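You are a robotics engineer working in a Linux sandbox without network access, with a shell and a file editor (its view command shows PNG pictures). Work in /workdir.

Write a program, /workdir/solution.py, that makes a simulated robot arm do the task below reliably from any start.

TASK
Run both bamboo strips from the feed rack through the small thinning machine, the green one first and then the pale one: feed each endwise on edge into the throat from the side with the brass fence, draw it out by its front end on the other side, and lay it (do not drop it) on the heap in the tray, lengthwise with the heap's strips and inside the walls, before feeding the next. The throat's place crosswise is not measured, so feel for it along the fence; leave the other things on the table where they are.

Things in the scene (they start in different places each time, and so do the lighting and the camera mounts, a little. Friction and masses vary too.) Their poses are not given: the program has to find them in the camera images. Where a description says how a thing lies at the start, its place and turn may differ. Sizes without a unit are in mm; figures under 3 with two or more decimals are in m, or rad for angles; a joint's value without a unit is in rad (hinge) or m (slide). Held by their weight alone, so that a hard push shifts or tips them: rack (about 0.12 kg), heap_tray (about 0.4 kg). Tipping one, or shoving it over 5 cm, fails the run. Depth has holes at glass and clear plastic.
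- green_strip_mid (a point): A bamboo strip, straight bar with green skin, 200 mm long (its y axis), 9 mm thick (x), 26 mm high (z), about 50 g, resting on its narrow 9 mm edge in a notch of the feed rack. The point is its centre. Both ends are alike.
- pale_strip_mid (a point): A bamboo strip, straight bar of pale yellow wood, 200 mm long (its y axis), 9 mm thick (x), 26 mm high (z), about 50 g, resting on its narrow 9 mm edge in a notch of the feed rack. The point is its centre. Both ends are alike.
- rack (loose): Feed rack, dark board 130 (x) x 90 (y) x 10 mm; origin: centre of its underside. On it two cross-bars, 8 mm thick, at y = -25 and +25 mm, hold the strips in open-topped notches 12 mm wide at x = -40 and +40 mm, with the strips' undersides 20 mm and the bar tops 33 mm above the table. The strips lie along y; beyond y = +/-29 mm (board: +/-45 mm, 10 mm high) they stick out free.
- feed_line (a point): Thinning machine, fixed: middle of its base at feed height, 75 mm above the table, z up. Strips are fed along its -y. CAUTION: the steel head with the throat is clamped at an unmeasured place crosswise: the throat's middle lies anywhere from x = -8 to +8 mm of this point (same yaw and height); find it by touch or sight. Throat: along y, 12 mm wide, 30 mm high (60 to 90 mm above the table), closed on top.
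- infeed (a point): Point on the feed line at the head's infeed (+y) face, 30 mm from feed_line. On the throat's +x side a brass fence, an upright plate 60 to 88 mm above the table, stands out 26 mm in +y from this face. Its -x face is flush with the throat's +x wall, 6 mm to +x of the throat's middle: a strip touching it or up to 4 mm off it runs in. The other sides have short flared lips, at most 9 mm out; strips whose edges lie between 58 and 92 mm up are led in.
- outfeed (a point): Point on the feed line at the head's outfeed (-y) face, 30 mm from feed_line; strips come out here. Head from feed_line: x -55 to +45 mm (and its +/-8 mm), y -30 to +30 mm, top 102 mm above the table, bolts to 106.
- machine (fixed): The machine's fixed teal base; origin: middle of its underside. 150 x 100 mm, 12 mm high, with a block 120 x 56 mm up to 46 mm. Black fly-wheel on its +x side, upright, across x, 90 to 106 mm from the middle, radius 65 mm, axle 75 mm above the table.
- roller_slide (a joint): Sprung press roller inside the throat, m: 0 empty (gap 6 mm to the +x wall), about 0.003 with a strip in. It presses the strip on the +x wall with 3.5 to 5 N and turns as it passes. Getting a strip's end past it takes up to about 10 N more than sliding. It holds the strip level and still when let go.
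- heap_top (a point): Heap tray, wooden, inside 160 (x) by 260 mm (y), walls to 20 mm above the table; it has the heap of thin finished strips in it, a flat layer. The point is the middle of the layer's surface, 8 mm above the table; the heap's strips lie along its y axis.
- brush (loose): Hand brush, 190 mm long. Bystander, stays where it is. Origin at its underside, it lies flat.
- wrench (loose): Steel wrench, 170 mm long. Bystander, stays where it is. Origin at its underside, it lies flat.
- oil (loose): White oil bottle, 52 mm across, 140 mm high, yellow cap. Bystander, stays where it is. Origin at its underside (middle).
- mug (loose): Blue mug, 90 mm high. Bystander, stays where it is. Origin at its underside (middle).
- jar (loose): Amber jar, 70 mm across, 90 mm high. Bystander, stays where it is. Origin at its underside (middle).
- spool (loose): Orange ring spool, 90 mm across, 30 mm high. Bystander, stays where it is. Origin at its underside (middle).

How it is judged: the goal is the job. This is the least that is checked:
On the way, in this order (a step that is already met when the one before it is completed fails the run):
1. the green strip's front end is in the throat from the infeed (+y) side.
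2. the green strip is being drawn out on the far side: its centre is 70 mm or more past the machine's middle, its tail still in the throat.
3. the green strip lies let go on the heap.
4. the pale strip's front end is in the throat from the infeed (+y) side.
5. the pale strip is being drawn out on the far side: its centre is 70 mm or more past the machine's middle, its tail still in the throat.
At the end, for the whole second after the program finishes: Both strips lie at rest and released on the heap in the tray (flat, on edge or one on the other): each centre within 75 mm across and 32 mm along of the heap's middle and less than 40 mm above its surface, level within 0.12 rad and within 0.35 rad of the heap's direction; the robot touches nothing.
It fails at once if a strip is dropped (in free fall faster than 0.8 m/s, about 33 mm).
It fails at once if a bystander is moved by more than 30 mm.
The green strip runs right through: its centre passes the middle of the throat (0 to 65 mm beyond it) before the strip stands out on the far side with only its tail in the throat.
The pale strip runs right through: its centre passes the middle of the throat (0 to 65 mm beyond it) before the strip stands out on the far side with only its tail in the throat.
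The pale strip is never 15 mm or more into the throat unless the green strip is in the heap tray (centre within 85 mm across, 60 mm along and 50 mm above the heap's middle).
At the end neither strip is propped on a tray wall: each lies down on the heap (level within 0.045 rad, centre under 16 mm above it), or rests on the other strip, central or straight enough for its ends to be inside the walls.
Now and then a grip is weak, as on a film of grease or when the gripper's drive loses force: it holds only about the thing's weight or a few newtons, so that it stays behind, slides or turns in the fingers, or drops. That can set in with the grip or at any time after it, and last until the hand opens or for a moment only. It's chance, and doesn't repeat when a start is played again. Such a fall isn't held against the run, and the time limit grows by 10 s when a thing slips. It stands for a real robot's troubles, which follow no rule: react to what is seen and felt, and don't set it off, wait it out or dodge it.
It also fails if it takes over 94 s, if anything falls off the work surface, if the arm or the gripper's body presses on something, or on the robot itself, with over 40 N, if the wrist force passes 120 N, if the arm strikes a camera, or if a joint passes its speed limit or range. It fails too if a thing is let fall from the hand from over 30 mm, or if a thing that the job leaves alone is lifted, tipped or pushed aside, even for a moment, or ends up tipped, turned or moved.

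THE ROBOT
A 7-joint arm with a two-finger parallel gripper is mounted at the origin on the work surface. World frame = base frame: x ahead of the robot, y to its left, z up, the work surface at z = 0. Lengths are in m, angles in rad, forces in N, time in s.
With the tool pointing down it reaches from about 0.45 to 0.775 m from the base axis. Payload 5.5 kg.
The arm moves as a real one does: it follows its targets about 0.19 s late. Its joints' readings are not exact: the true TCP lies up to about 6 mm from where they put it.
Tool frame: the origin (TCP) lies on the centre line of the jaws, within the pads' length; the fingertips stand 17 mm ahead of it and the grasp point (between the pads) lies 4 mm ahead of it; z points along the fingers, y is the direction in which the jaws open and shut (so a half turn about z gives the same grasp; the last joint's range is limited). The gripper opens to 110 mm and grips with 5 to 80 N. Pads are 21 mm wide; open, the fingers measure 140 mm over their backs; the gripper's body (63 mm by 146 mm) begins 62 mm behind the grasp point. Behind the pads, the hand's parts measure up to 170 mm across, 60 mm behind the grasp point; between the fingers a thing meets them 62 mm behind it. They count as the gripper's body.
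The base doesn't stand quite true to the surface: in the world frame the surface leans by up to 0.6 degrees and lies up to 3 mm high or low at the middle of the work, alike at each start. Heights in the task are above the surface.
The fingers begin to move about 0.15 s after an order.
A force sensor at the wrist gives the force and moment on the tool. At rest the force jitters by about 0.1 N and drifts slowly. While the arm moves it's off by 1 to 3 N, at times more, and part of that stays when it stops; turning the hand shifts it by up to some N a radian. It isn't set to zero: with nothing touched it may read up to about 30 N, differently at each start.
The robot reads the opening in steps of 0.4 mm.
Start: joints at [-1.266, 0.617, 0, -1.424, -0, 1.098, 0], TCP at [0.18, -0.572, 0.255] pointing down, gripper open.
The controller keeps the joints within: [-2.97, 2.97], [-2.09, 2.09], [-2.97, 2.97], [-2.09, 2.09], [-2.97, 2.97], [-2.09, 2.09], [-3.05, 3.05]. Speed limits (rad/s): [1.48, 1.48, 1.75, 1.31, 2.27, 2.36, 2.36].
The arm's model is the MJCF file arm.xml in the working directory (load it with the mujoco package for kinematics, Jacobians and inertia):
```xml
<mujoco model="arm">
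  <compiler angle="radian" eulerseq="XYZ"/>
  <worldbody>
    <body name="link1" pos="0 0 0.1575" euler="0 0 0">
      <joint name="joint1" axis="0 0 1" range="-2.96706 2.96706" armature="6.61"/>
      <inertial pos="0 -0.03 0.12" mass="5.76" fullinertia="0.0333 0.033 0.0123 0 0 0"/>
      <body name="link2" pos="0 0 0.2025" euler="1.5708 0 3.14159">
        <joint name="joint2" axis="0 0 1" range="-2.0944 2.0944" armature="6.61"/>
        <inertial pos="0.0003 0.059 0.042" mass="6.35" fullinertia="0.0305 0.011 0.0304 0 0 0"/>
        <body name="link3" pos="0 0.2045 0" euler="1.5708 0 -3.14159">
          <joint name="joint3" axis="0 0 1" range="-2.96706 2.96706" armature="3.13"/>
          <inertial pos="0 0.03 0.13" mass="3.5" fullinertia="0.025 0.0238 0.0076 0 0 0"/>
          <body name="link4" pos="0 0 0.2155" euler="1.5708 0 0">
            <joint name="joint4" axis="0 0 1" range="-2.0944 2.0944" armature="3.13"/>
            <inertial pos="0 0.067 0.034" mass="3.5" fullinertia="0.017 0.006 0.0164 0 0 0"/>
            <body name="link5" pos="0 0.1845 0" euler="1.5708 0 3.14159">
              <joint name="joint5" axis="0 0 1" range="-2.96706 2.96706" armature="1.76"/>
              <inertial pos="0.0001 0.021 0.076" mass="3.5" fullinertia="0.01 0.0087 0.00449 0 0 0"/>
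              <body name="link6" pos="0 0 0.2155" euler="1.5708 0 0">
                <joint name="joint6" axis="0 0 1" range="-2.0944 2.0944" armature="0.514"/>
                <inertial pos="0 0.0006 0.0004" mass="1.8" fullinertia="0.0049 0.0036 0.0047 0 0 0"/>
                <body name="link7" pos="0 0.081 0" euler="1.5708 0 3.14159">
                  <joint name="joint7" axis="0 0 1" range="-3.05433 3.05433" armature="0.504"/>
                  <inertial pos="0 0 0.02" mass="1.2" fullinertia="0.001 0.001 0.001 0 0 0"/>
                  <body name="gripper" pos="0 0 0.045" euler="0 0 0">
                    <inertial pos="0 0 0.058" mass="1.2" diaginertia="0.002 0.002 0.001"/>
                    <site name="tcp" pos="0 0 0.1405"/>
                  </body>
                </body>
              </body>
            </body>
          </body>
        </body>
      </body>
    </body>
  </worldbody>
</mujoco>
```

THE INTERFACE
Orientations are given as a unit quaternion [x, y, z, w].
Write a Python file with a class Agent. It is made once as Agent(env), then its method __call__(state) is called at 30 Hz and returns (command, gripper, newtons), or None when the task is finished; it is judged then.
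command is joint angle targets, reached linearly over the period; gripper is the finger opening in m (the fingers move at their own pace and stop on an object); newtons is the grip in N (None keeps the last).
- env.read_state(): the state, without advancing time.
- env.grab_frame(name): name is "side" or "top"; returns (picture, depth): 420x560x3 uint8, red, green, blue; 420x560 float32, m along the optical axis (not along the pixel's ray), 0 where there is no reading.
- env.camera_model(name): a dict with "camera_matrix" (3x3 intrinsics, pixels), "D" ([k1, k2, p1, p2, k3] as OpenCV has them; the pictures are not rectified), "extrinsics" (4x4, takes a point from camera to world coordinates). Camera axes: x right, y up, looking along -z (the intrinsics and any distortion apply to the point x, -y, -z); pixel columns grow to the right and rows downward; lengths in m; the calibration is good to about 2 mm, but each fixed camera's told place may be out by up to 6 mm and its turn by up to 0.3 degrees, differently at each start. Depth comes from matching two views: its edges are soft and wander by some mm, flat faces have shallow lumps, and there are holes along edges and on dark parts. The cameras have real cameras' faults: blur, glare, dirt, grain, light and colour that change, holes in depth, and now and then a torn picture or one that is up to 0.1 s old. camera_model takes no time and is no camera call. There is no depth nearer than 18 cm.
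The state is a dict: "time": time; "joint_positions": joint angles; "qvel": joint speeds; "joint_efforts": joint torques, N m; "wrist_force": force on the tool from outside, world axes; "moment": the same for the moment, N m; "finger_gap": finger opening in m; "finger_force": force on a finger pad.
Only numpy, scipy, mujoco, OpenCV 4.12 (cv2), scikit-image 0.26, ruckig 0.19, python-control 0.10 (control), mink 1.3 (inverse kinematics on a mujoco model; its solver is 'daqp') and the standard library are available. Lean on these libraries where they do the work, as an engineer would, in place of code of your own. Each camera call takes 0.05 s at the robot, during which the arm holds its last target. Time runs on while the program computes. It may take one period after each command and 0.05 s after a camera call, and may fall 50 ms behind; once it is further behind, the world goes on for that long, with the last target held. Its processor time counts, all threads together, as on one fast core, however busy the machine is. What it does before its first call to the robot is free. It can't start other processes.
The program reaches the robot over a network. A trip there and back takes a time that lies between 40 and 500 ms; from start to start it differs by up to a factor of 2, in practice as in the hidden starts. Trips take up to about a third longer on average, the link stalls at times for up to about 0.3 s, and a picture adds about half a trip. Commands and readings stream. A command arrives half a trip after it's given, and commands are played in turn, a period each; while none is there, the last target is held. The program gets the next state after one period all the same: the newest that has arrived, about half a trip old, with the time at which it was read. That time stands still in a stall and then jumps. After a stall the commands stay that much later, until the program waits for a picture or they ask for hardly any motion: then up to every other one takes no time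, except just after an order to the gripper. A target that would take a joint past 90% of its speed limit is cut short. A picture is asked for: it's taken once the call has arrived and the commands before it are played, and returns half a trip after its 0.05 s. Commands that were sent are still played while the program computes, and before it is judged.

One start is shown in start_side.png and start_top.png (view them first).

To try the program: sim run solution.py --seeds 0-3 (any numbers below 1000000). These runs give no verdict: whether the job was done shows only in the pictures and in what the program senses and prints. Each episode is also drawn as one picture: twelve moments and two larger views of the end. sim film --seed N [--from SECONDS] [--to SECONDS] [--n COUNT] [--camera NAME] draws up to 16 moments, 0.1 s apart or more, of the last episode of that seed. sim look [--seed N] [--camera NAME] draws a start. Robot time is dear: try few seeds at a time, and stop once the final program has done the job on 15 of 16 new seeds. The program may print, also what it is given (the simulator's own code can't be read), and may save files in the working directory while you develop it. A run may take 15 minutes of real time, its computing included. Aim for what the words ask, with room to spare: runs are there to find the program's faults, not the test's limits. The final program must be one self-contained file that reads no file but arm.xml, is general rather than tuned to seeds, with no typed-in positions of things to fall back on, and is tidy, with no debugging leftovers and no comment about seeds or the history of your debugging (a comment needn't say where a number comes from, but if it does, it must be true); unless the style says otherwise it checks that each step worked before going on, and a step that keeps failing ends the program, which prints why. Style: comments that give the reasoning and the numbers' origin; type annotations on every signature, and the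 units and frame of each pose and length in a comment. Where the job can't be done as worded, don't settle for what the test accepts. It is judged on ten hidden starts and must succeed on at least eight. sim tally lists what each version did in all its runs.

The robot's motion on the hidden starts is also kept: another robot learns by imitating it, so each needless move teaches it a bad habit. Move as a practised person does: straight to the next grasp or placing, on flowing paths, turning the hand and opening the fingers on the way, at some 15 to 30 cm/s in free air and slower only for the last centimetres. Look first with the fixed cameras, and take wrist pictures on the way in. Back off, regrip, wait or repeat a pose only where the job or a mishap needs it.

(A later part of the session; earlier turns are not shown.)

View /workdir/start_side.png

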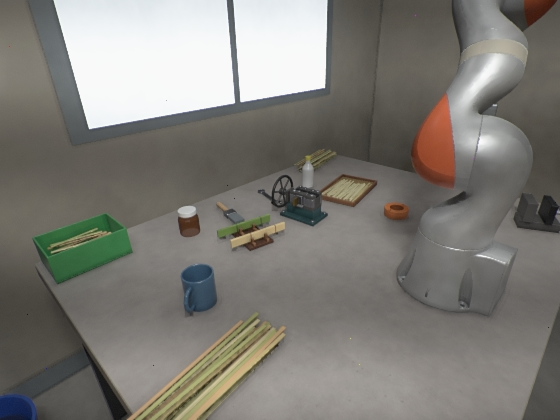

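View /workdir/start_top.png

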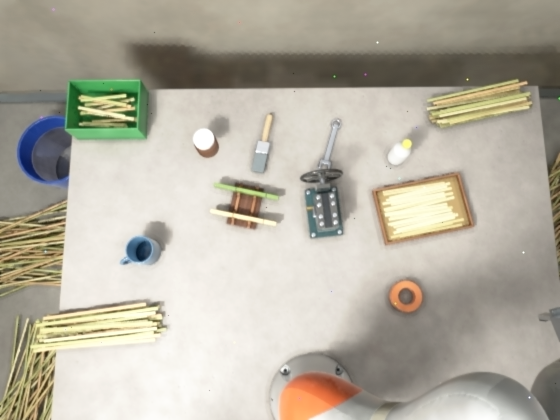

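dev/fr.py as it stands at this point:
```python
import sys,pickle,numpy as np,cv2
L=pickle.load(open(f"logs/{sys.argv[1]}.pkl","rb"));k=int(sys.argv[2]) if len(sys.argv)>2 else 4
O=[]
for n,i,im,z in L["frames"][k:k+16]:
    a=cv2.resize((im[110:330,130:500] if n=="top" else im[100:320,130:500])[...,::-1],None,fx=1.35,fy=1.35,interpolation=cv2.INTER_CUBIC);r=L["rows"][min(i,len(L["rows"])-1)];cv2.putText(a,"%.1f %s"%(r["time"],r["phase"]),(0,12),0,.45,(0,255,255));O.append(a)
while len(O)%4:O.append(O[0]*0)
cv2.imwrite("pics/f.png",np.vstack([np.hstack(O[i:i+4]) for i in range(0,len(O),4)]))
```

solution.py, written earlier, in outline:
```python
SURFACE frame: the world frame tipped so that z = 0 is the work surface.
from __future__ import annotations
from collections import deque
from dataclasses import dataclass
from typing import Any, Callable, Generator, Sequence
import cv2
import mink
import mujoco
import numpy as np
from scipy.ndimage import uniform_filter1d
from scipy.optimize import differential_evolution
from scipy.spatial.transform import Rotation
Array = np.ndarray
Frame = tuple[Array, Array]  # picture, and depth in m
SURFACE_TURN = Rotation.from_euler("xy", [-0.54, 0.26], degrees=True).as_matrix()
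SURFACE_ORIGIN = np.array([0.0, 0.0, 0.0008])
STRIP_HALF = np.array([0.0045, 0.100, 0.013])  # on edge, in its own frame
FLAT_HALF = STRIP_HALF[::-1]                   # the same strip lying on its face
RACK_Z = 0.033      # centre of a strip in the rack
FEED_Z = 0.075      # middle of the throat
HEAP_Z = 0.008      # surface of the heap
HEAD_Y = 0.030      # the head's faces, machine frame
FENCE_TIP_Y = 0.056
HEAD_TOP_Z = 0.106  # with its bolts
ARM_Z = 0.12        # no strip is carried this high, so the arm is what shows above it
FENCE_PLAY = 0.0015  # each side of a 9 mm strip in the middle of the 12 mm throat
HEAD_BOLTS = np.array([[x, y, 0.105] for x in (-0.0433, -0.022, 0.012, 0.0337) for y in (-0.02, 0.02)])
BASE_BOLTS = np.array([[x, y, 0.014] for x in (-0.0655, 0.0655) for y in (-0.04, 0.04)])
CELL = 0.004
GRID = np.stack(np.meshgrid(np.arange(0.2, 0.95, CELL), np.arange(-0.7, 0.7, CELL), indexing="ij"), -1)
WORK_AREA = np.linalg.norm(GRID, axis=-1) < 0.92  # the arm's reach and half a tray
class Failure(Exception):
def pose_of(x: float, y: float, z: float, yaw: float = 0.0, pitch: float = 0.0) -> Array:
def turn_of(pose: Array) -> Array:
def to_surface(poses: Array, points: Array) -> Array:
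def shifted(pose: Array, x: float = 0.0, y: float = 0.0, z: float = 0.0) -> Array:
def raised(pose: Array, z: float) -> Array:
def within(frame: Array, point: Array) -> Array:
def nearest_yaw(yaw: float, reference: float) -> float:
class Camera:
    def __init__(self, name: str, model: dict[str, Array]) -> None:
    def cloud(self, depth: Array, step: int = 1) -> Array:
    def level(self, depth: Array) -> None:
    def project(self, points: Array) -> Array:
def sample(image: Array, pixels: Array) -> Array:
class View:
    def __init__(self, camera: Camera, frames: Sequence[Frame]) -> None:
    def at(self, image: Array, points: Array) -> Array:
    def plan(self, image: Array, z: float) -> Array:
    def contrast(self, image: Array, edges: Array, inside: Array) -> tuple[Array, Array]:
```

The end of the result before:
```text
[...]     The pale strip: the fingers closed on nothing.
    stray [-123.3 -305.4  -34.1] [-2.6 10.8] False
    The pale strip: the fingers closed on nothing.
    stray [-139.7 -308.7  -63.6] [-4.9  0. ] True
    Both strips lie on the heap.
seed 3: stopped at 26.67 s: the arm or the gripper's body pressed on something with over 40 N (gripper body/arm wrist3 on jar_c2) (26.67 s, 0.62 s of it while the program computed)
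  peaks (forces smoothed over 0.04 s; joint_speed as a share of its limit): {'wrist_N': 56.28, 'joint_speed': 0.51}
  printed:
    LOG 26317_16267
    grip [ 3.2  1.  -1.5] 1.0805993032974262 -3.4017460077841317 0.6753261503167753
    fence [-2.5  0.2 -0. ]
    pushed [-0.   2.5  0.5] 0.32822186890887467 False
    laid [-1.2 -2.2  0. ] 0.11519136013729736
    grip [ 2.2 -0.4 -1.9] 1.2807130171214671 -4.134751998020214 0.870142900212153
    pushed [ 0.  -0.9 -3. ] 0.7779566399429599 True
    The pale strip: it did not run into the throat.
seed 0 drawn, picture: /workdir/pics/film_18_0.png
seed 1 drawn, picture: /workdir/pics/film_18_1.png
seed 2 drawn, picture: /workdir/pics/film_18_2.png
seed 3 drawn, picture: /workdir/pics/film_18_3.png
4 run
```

```bash
cd /workdir; ls logs; python dev/fr.py 26317_16265; python dev/plot.py 26317_16265 4 45;  python dev/plot.py 26317_16262 4 40 pics/b.png
```

View /workdir/pics/film_18_3.png

View /workdir/pics/f.png

View /workdir/pics/a.png

View /workdir/pics/b.png

```text
25144_13042.pkl
25144_13043.pkl
26317_16262.pkl
26317_16263.pkl
26317_16265.pkl
```

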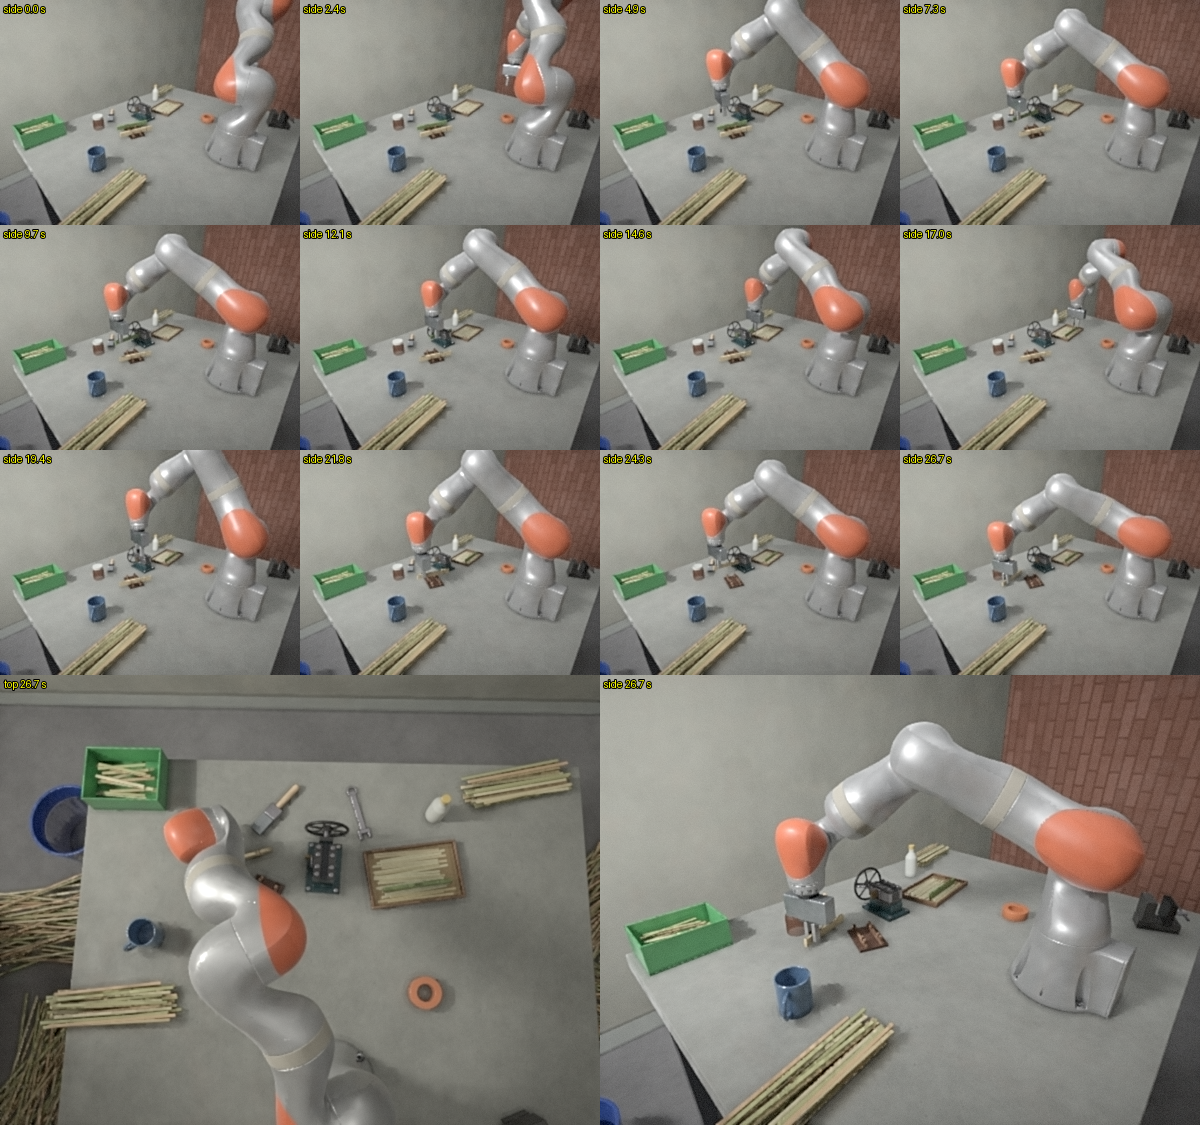

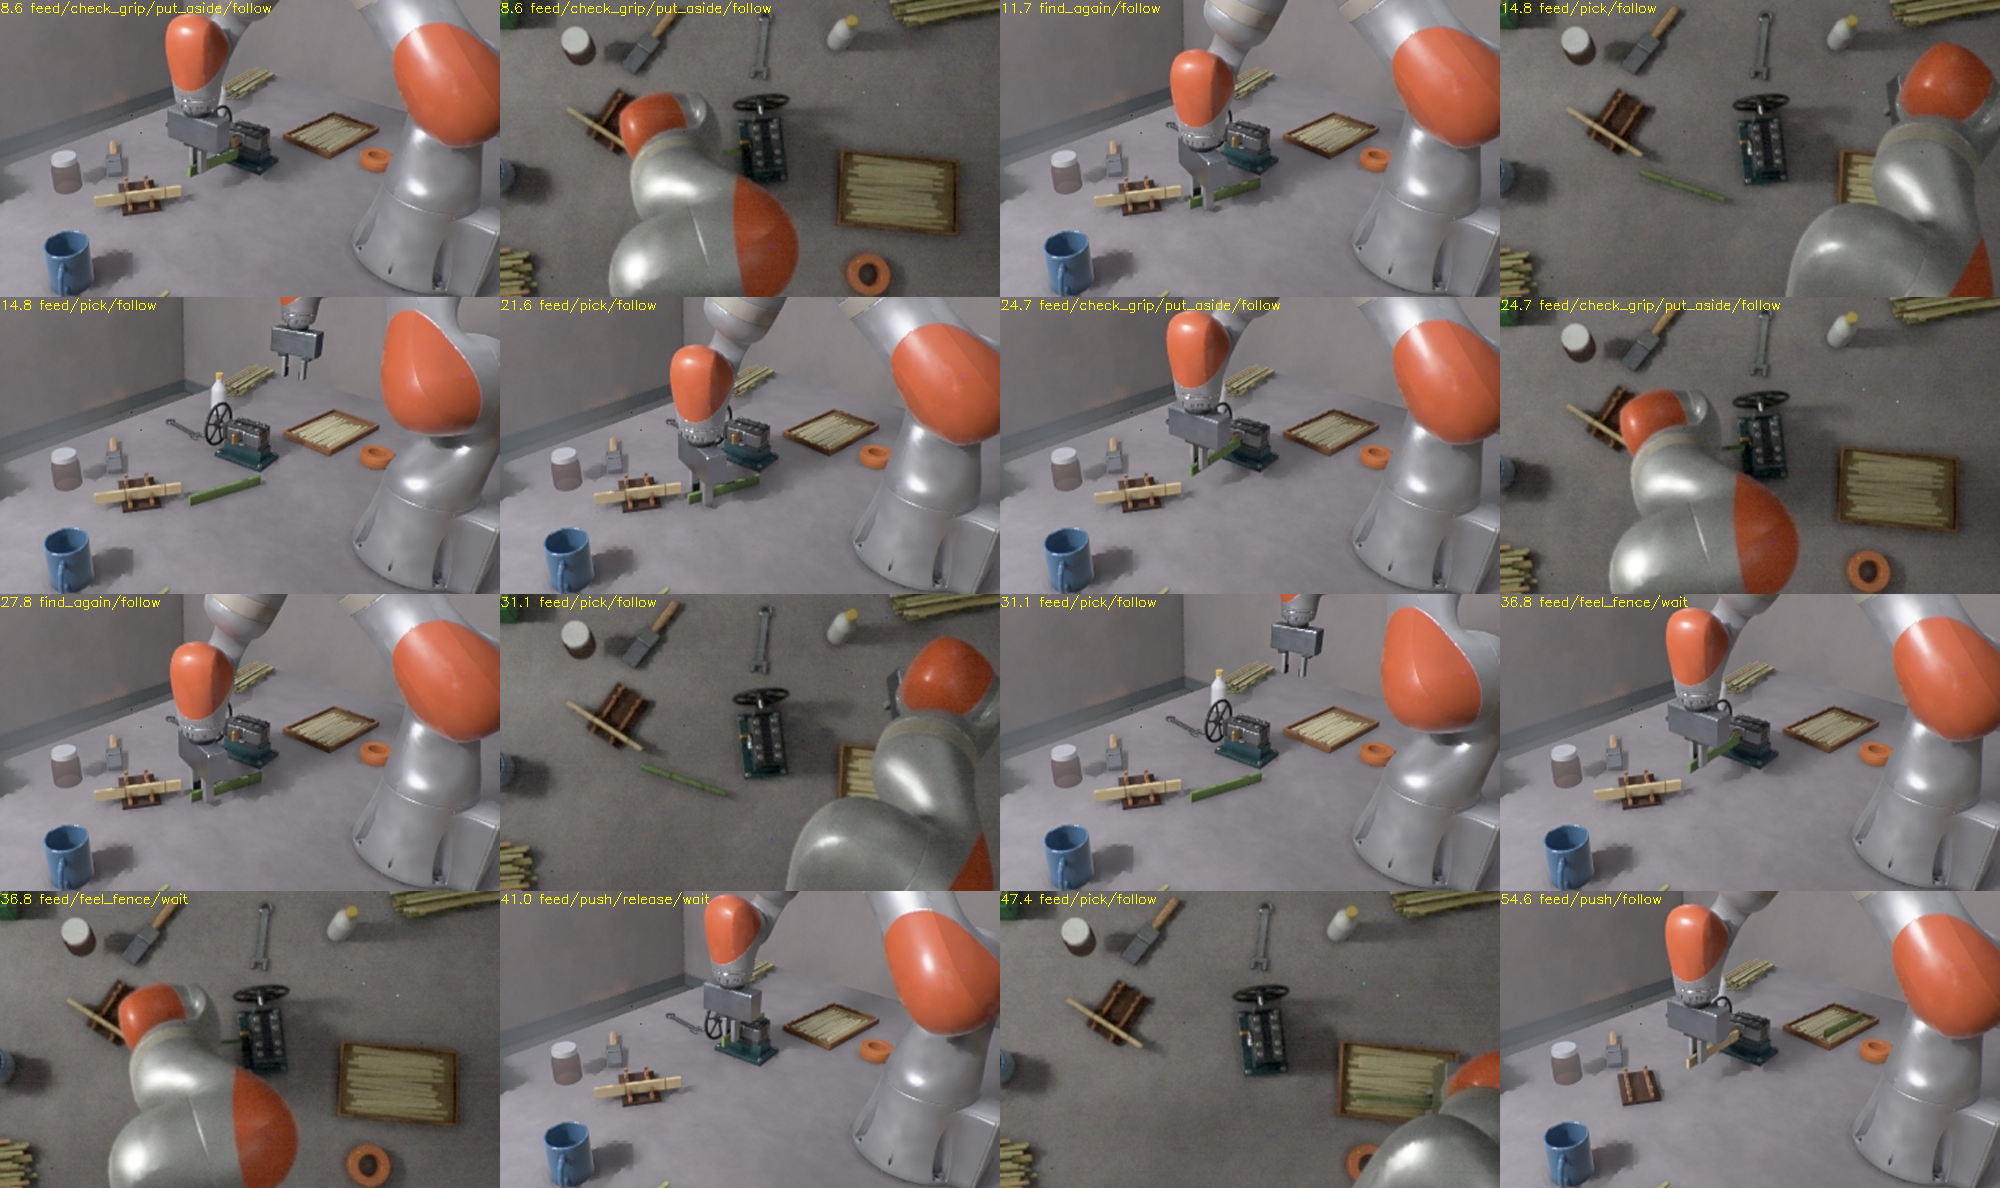

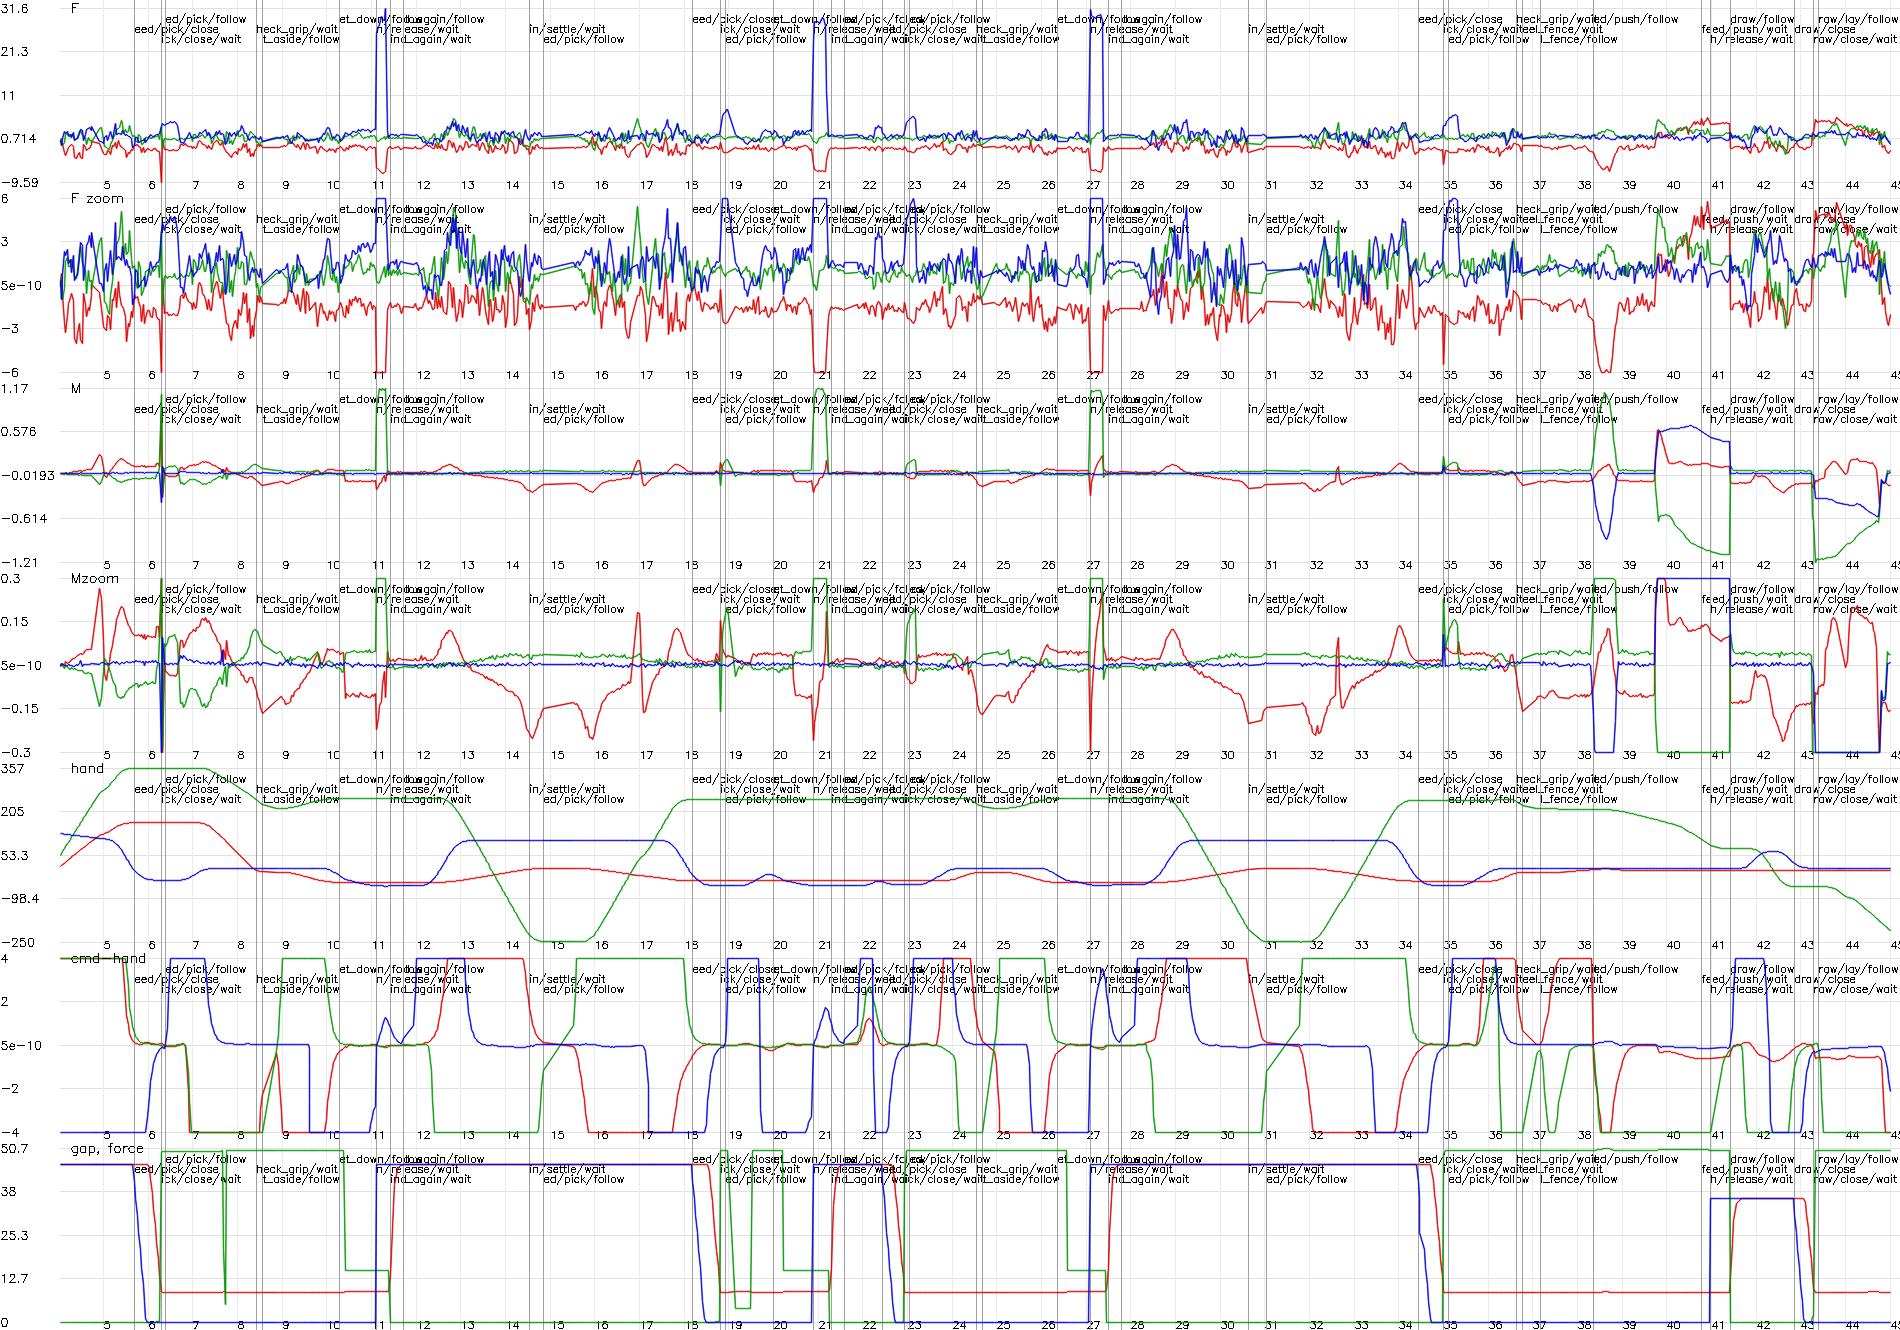

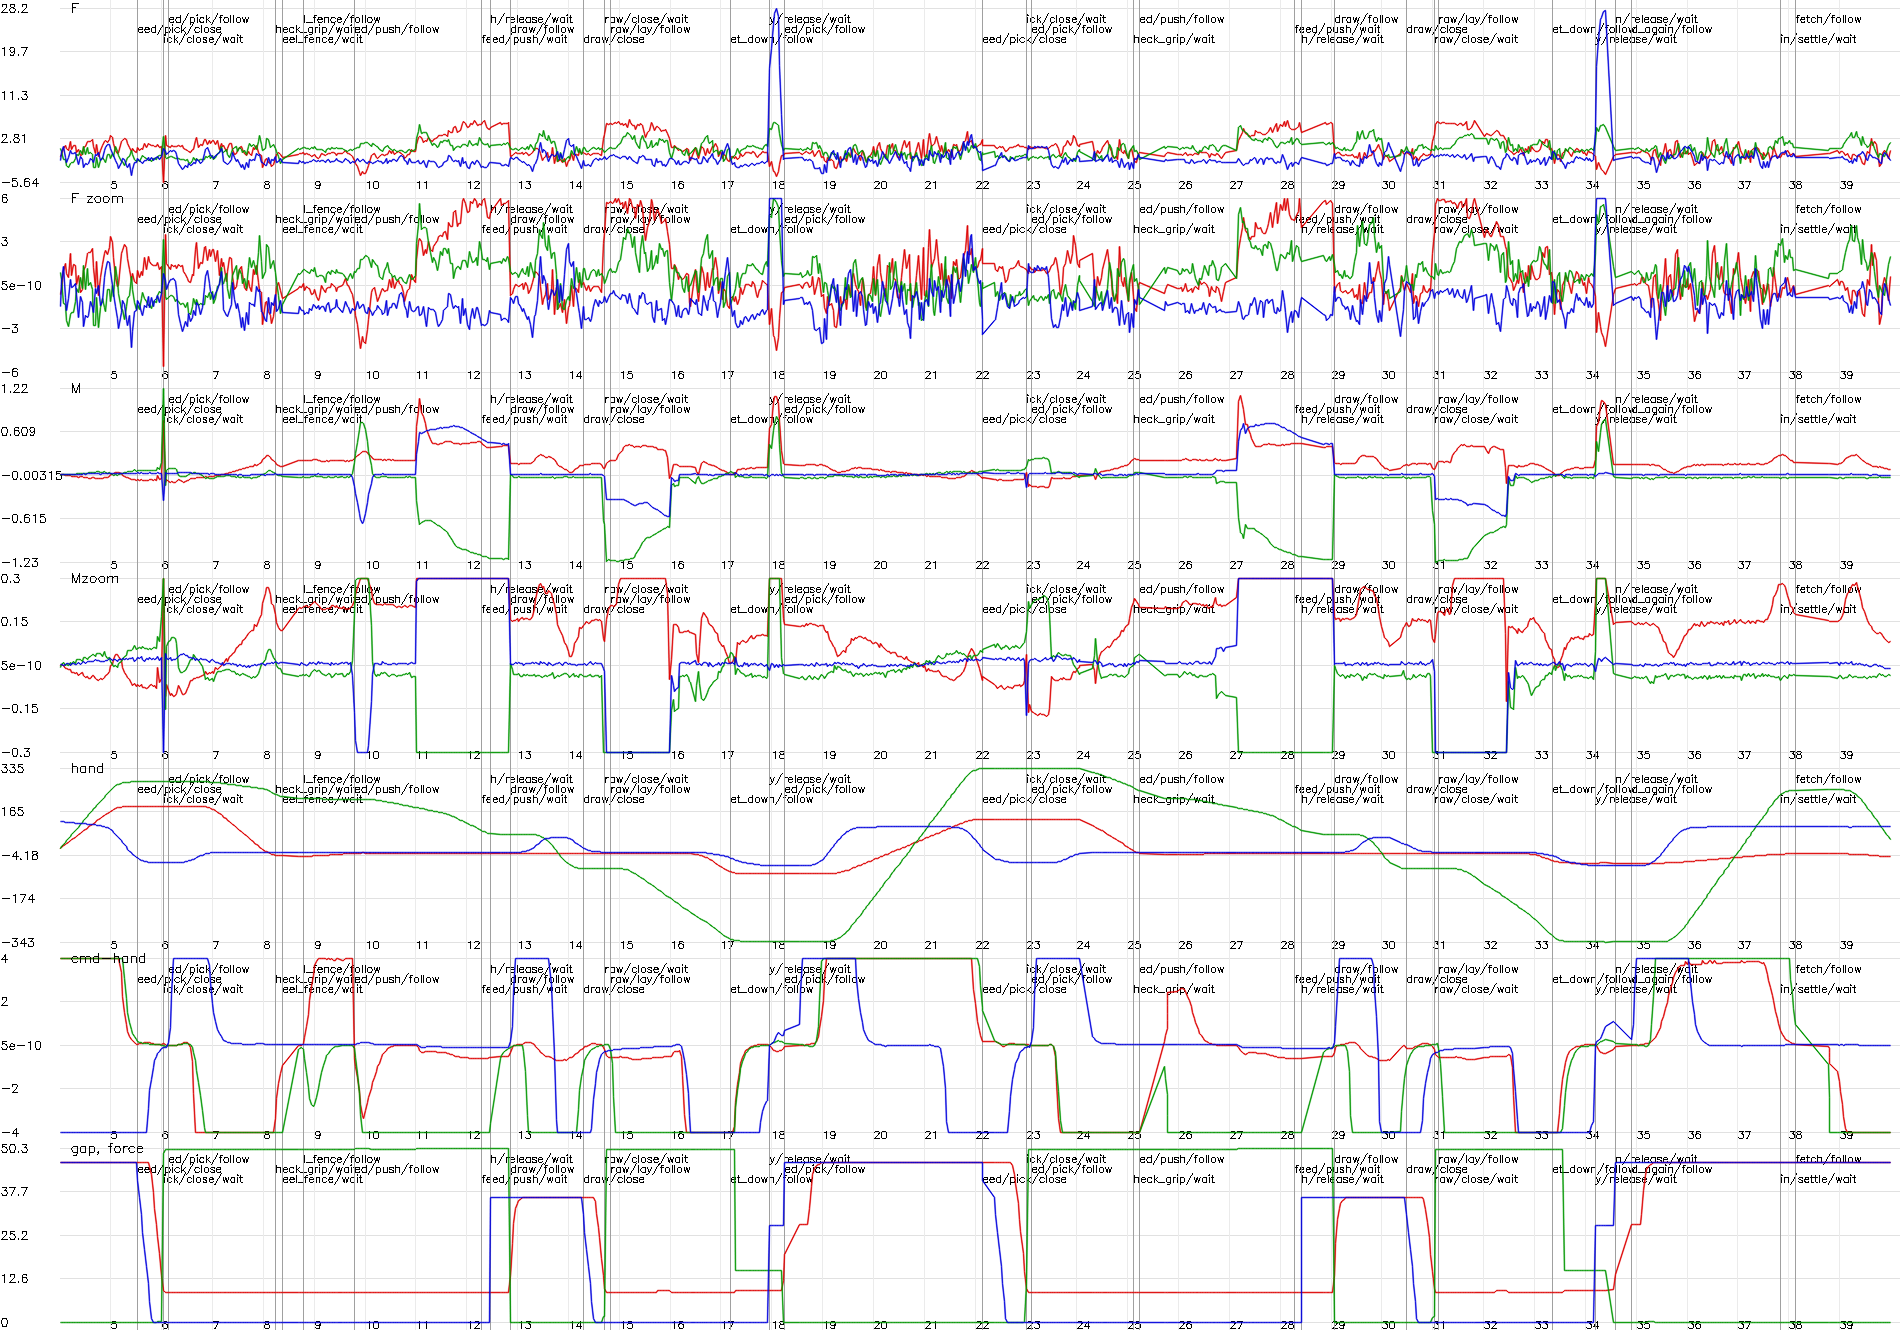

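```bash
cd /workdir; sim film --seed 3 --from 20.5 --to 25.5 --n 12 --camera side; cat > dev/rp.py <<'E'
import sys,pickle;sys.path.insert(0,"/workdir")
import solution as M
from solution import *
np.set_printoptions(precision=1,suppress=True,linewidth=200)
def load(n):
    f=open(f"/workdir/logs/{n}.pkl","rb");L=pickle.load(f)
    if "rows" not in L:
        L={"rows":[],"frames":[],**L}
        try:
            while 1:
                k,v=pickle.load(f)
                if k in("rows","frames"):L[k].append(v)
                else:L[k]=v
        except EOFError:pass
    return L
def agent(L):
    class Env:
        i=0
        def read_state(s):return L["rows"][0]
        def camera_model(s,n):return L[n+"_m"]
        def grab_frame(s,n):
            f=L["frames"][s.i];s.i+=1;assert f[0]==n;return f[2],f[3]
    A=Agent(Env());A.survey();A.shift=L["throat"]-A.throat;A.throat=A.throat+A.shift;A.heap=A.heap+A.shift
    for c in(A.top,A.side):c.place=c.place+A.shift[:3]
    return A
def draw(im,cam,pose,half=STRIP_HALF,k=4,col=(0,0,255),o=(0,0)):
    for a,b in (cam.project(to_surface(pose[None],silhouette(cam,pose,half))[0])-o+.5)*k-.5: cv2.line(im,tuple((a*8).astype(int)),tuple((b*8).astype(int)),col,1,cv2.LINE_AA,3)
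def crop(img,cam,pose,k=4,w=50,h=35):
    u,v=cam.project(pose[:3]).astype(int);a=img[v-h:v+h,u-w:u+w]
    a=a[...,::-1] if a.ndim==3 else cv2.cvtColor(np.uint8(np.clip(np.nan_to_num(a,nan=-1)*400+80,0,255)),cv2.COLOR_GRAY2BGR)
    return cv2.resize(a,None,fx=k,fy=k,interpolation=cv2.INTER_CUBIC),(u-w,v-h)
E
cat > dev/t3.py <<'E'
from rp import *
O=[];O2=[]
for n in ["26317_16262","26317_16263","26317_16265"]:
    L=load(n);A=agent(L);R=L["rows"];S0=View(A.side,[L["frames"][3][2:]]);col="green"
    for j,(c,i,im,z) in enumerate(L["frames"]):
        if j<4 or i<1:continue
        r=R[i-1];print(n,c,r["time"].__round__(1),r["phase"])
        if c=="side" and "check_grip" in r["phase"]:
            V=View(A.side,[(im,z)]);e=shifted(r["target"],y=-.065,z=-.007);p,k=fit_strip([V],col,e,[0,.02,.008,0,.1]);print("   ",col,within(e,p)*1e3,np.degrees(p[4]),k/A.full[col],(r["target"]-r["hand"])*1e3)
            row=[]
            for I in(im,V.strip[col]):
                a,o=crop(I,A.side,e,5,45,30);draw(a,A.side,p,k=5,o=o);row.append(a)
            O.append(np.hstack(row))
        if c=="top" and "lay" in r["phase"]:
            V=View(A.top,[(im,z)]);B=A.scene;e=shifted(r["target"],y=.065,z=-.007);row=[]
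            for I in(im,5*(V.height-B.height),abs(V.yellow-B.yellow)+abs(V.green-B.green),V.green-B.green,V.grey-B.grey):
                row.append(crop(I,A.top,e,3,60,30)[0])
            O2.append(np.hstack(row));col="pale"
while len(O)%2:O.append(O[0]*0)
cv2.imwrite("pics/a.png",np.vstack([np.hstack(O[i:i+2]) for i in range(0,len(O),2)]));cv2.imwrite("pics/b.png",np.vstack(O2))
E
PYTHONPATH=dev python dev/t3.py | grep -B1 "^    "
```

View /workdir/pics/a.png

View /workdir/pics/b.png

```text
picture: /workdir/pics/part_0_3.png
Traceback (most recent call last):
  File "/workdir/dev/t3.py", line 1, in <module>
    from rp import *
  File "/workdir/dev/rp.py", line 2, in <module>
    import solution as M
  File "/workdir/solution.py", line 17, in <module>
    import cv2
ModuleNotFoundError: No module named 'cv2'
```

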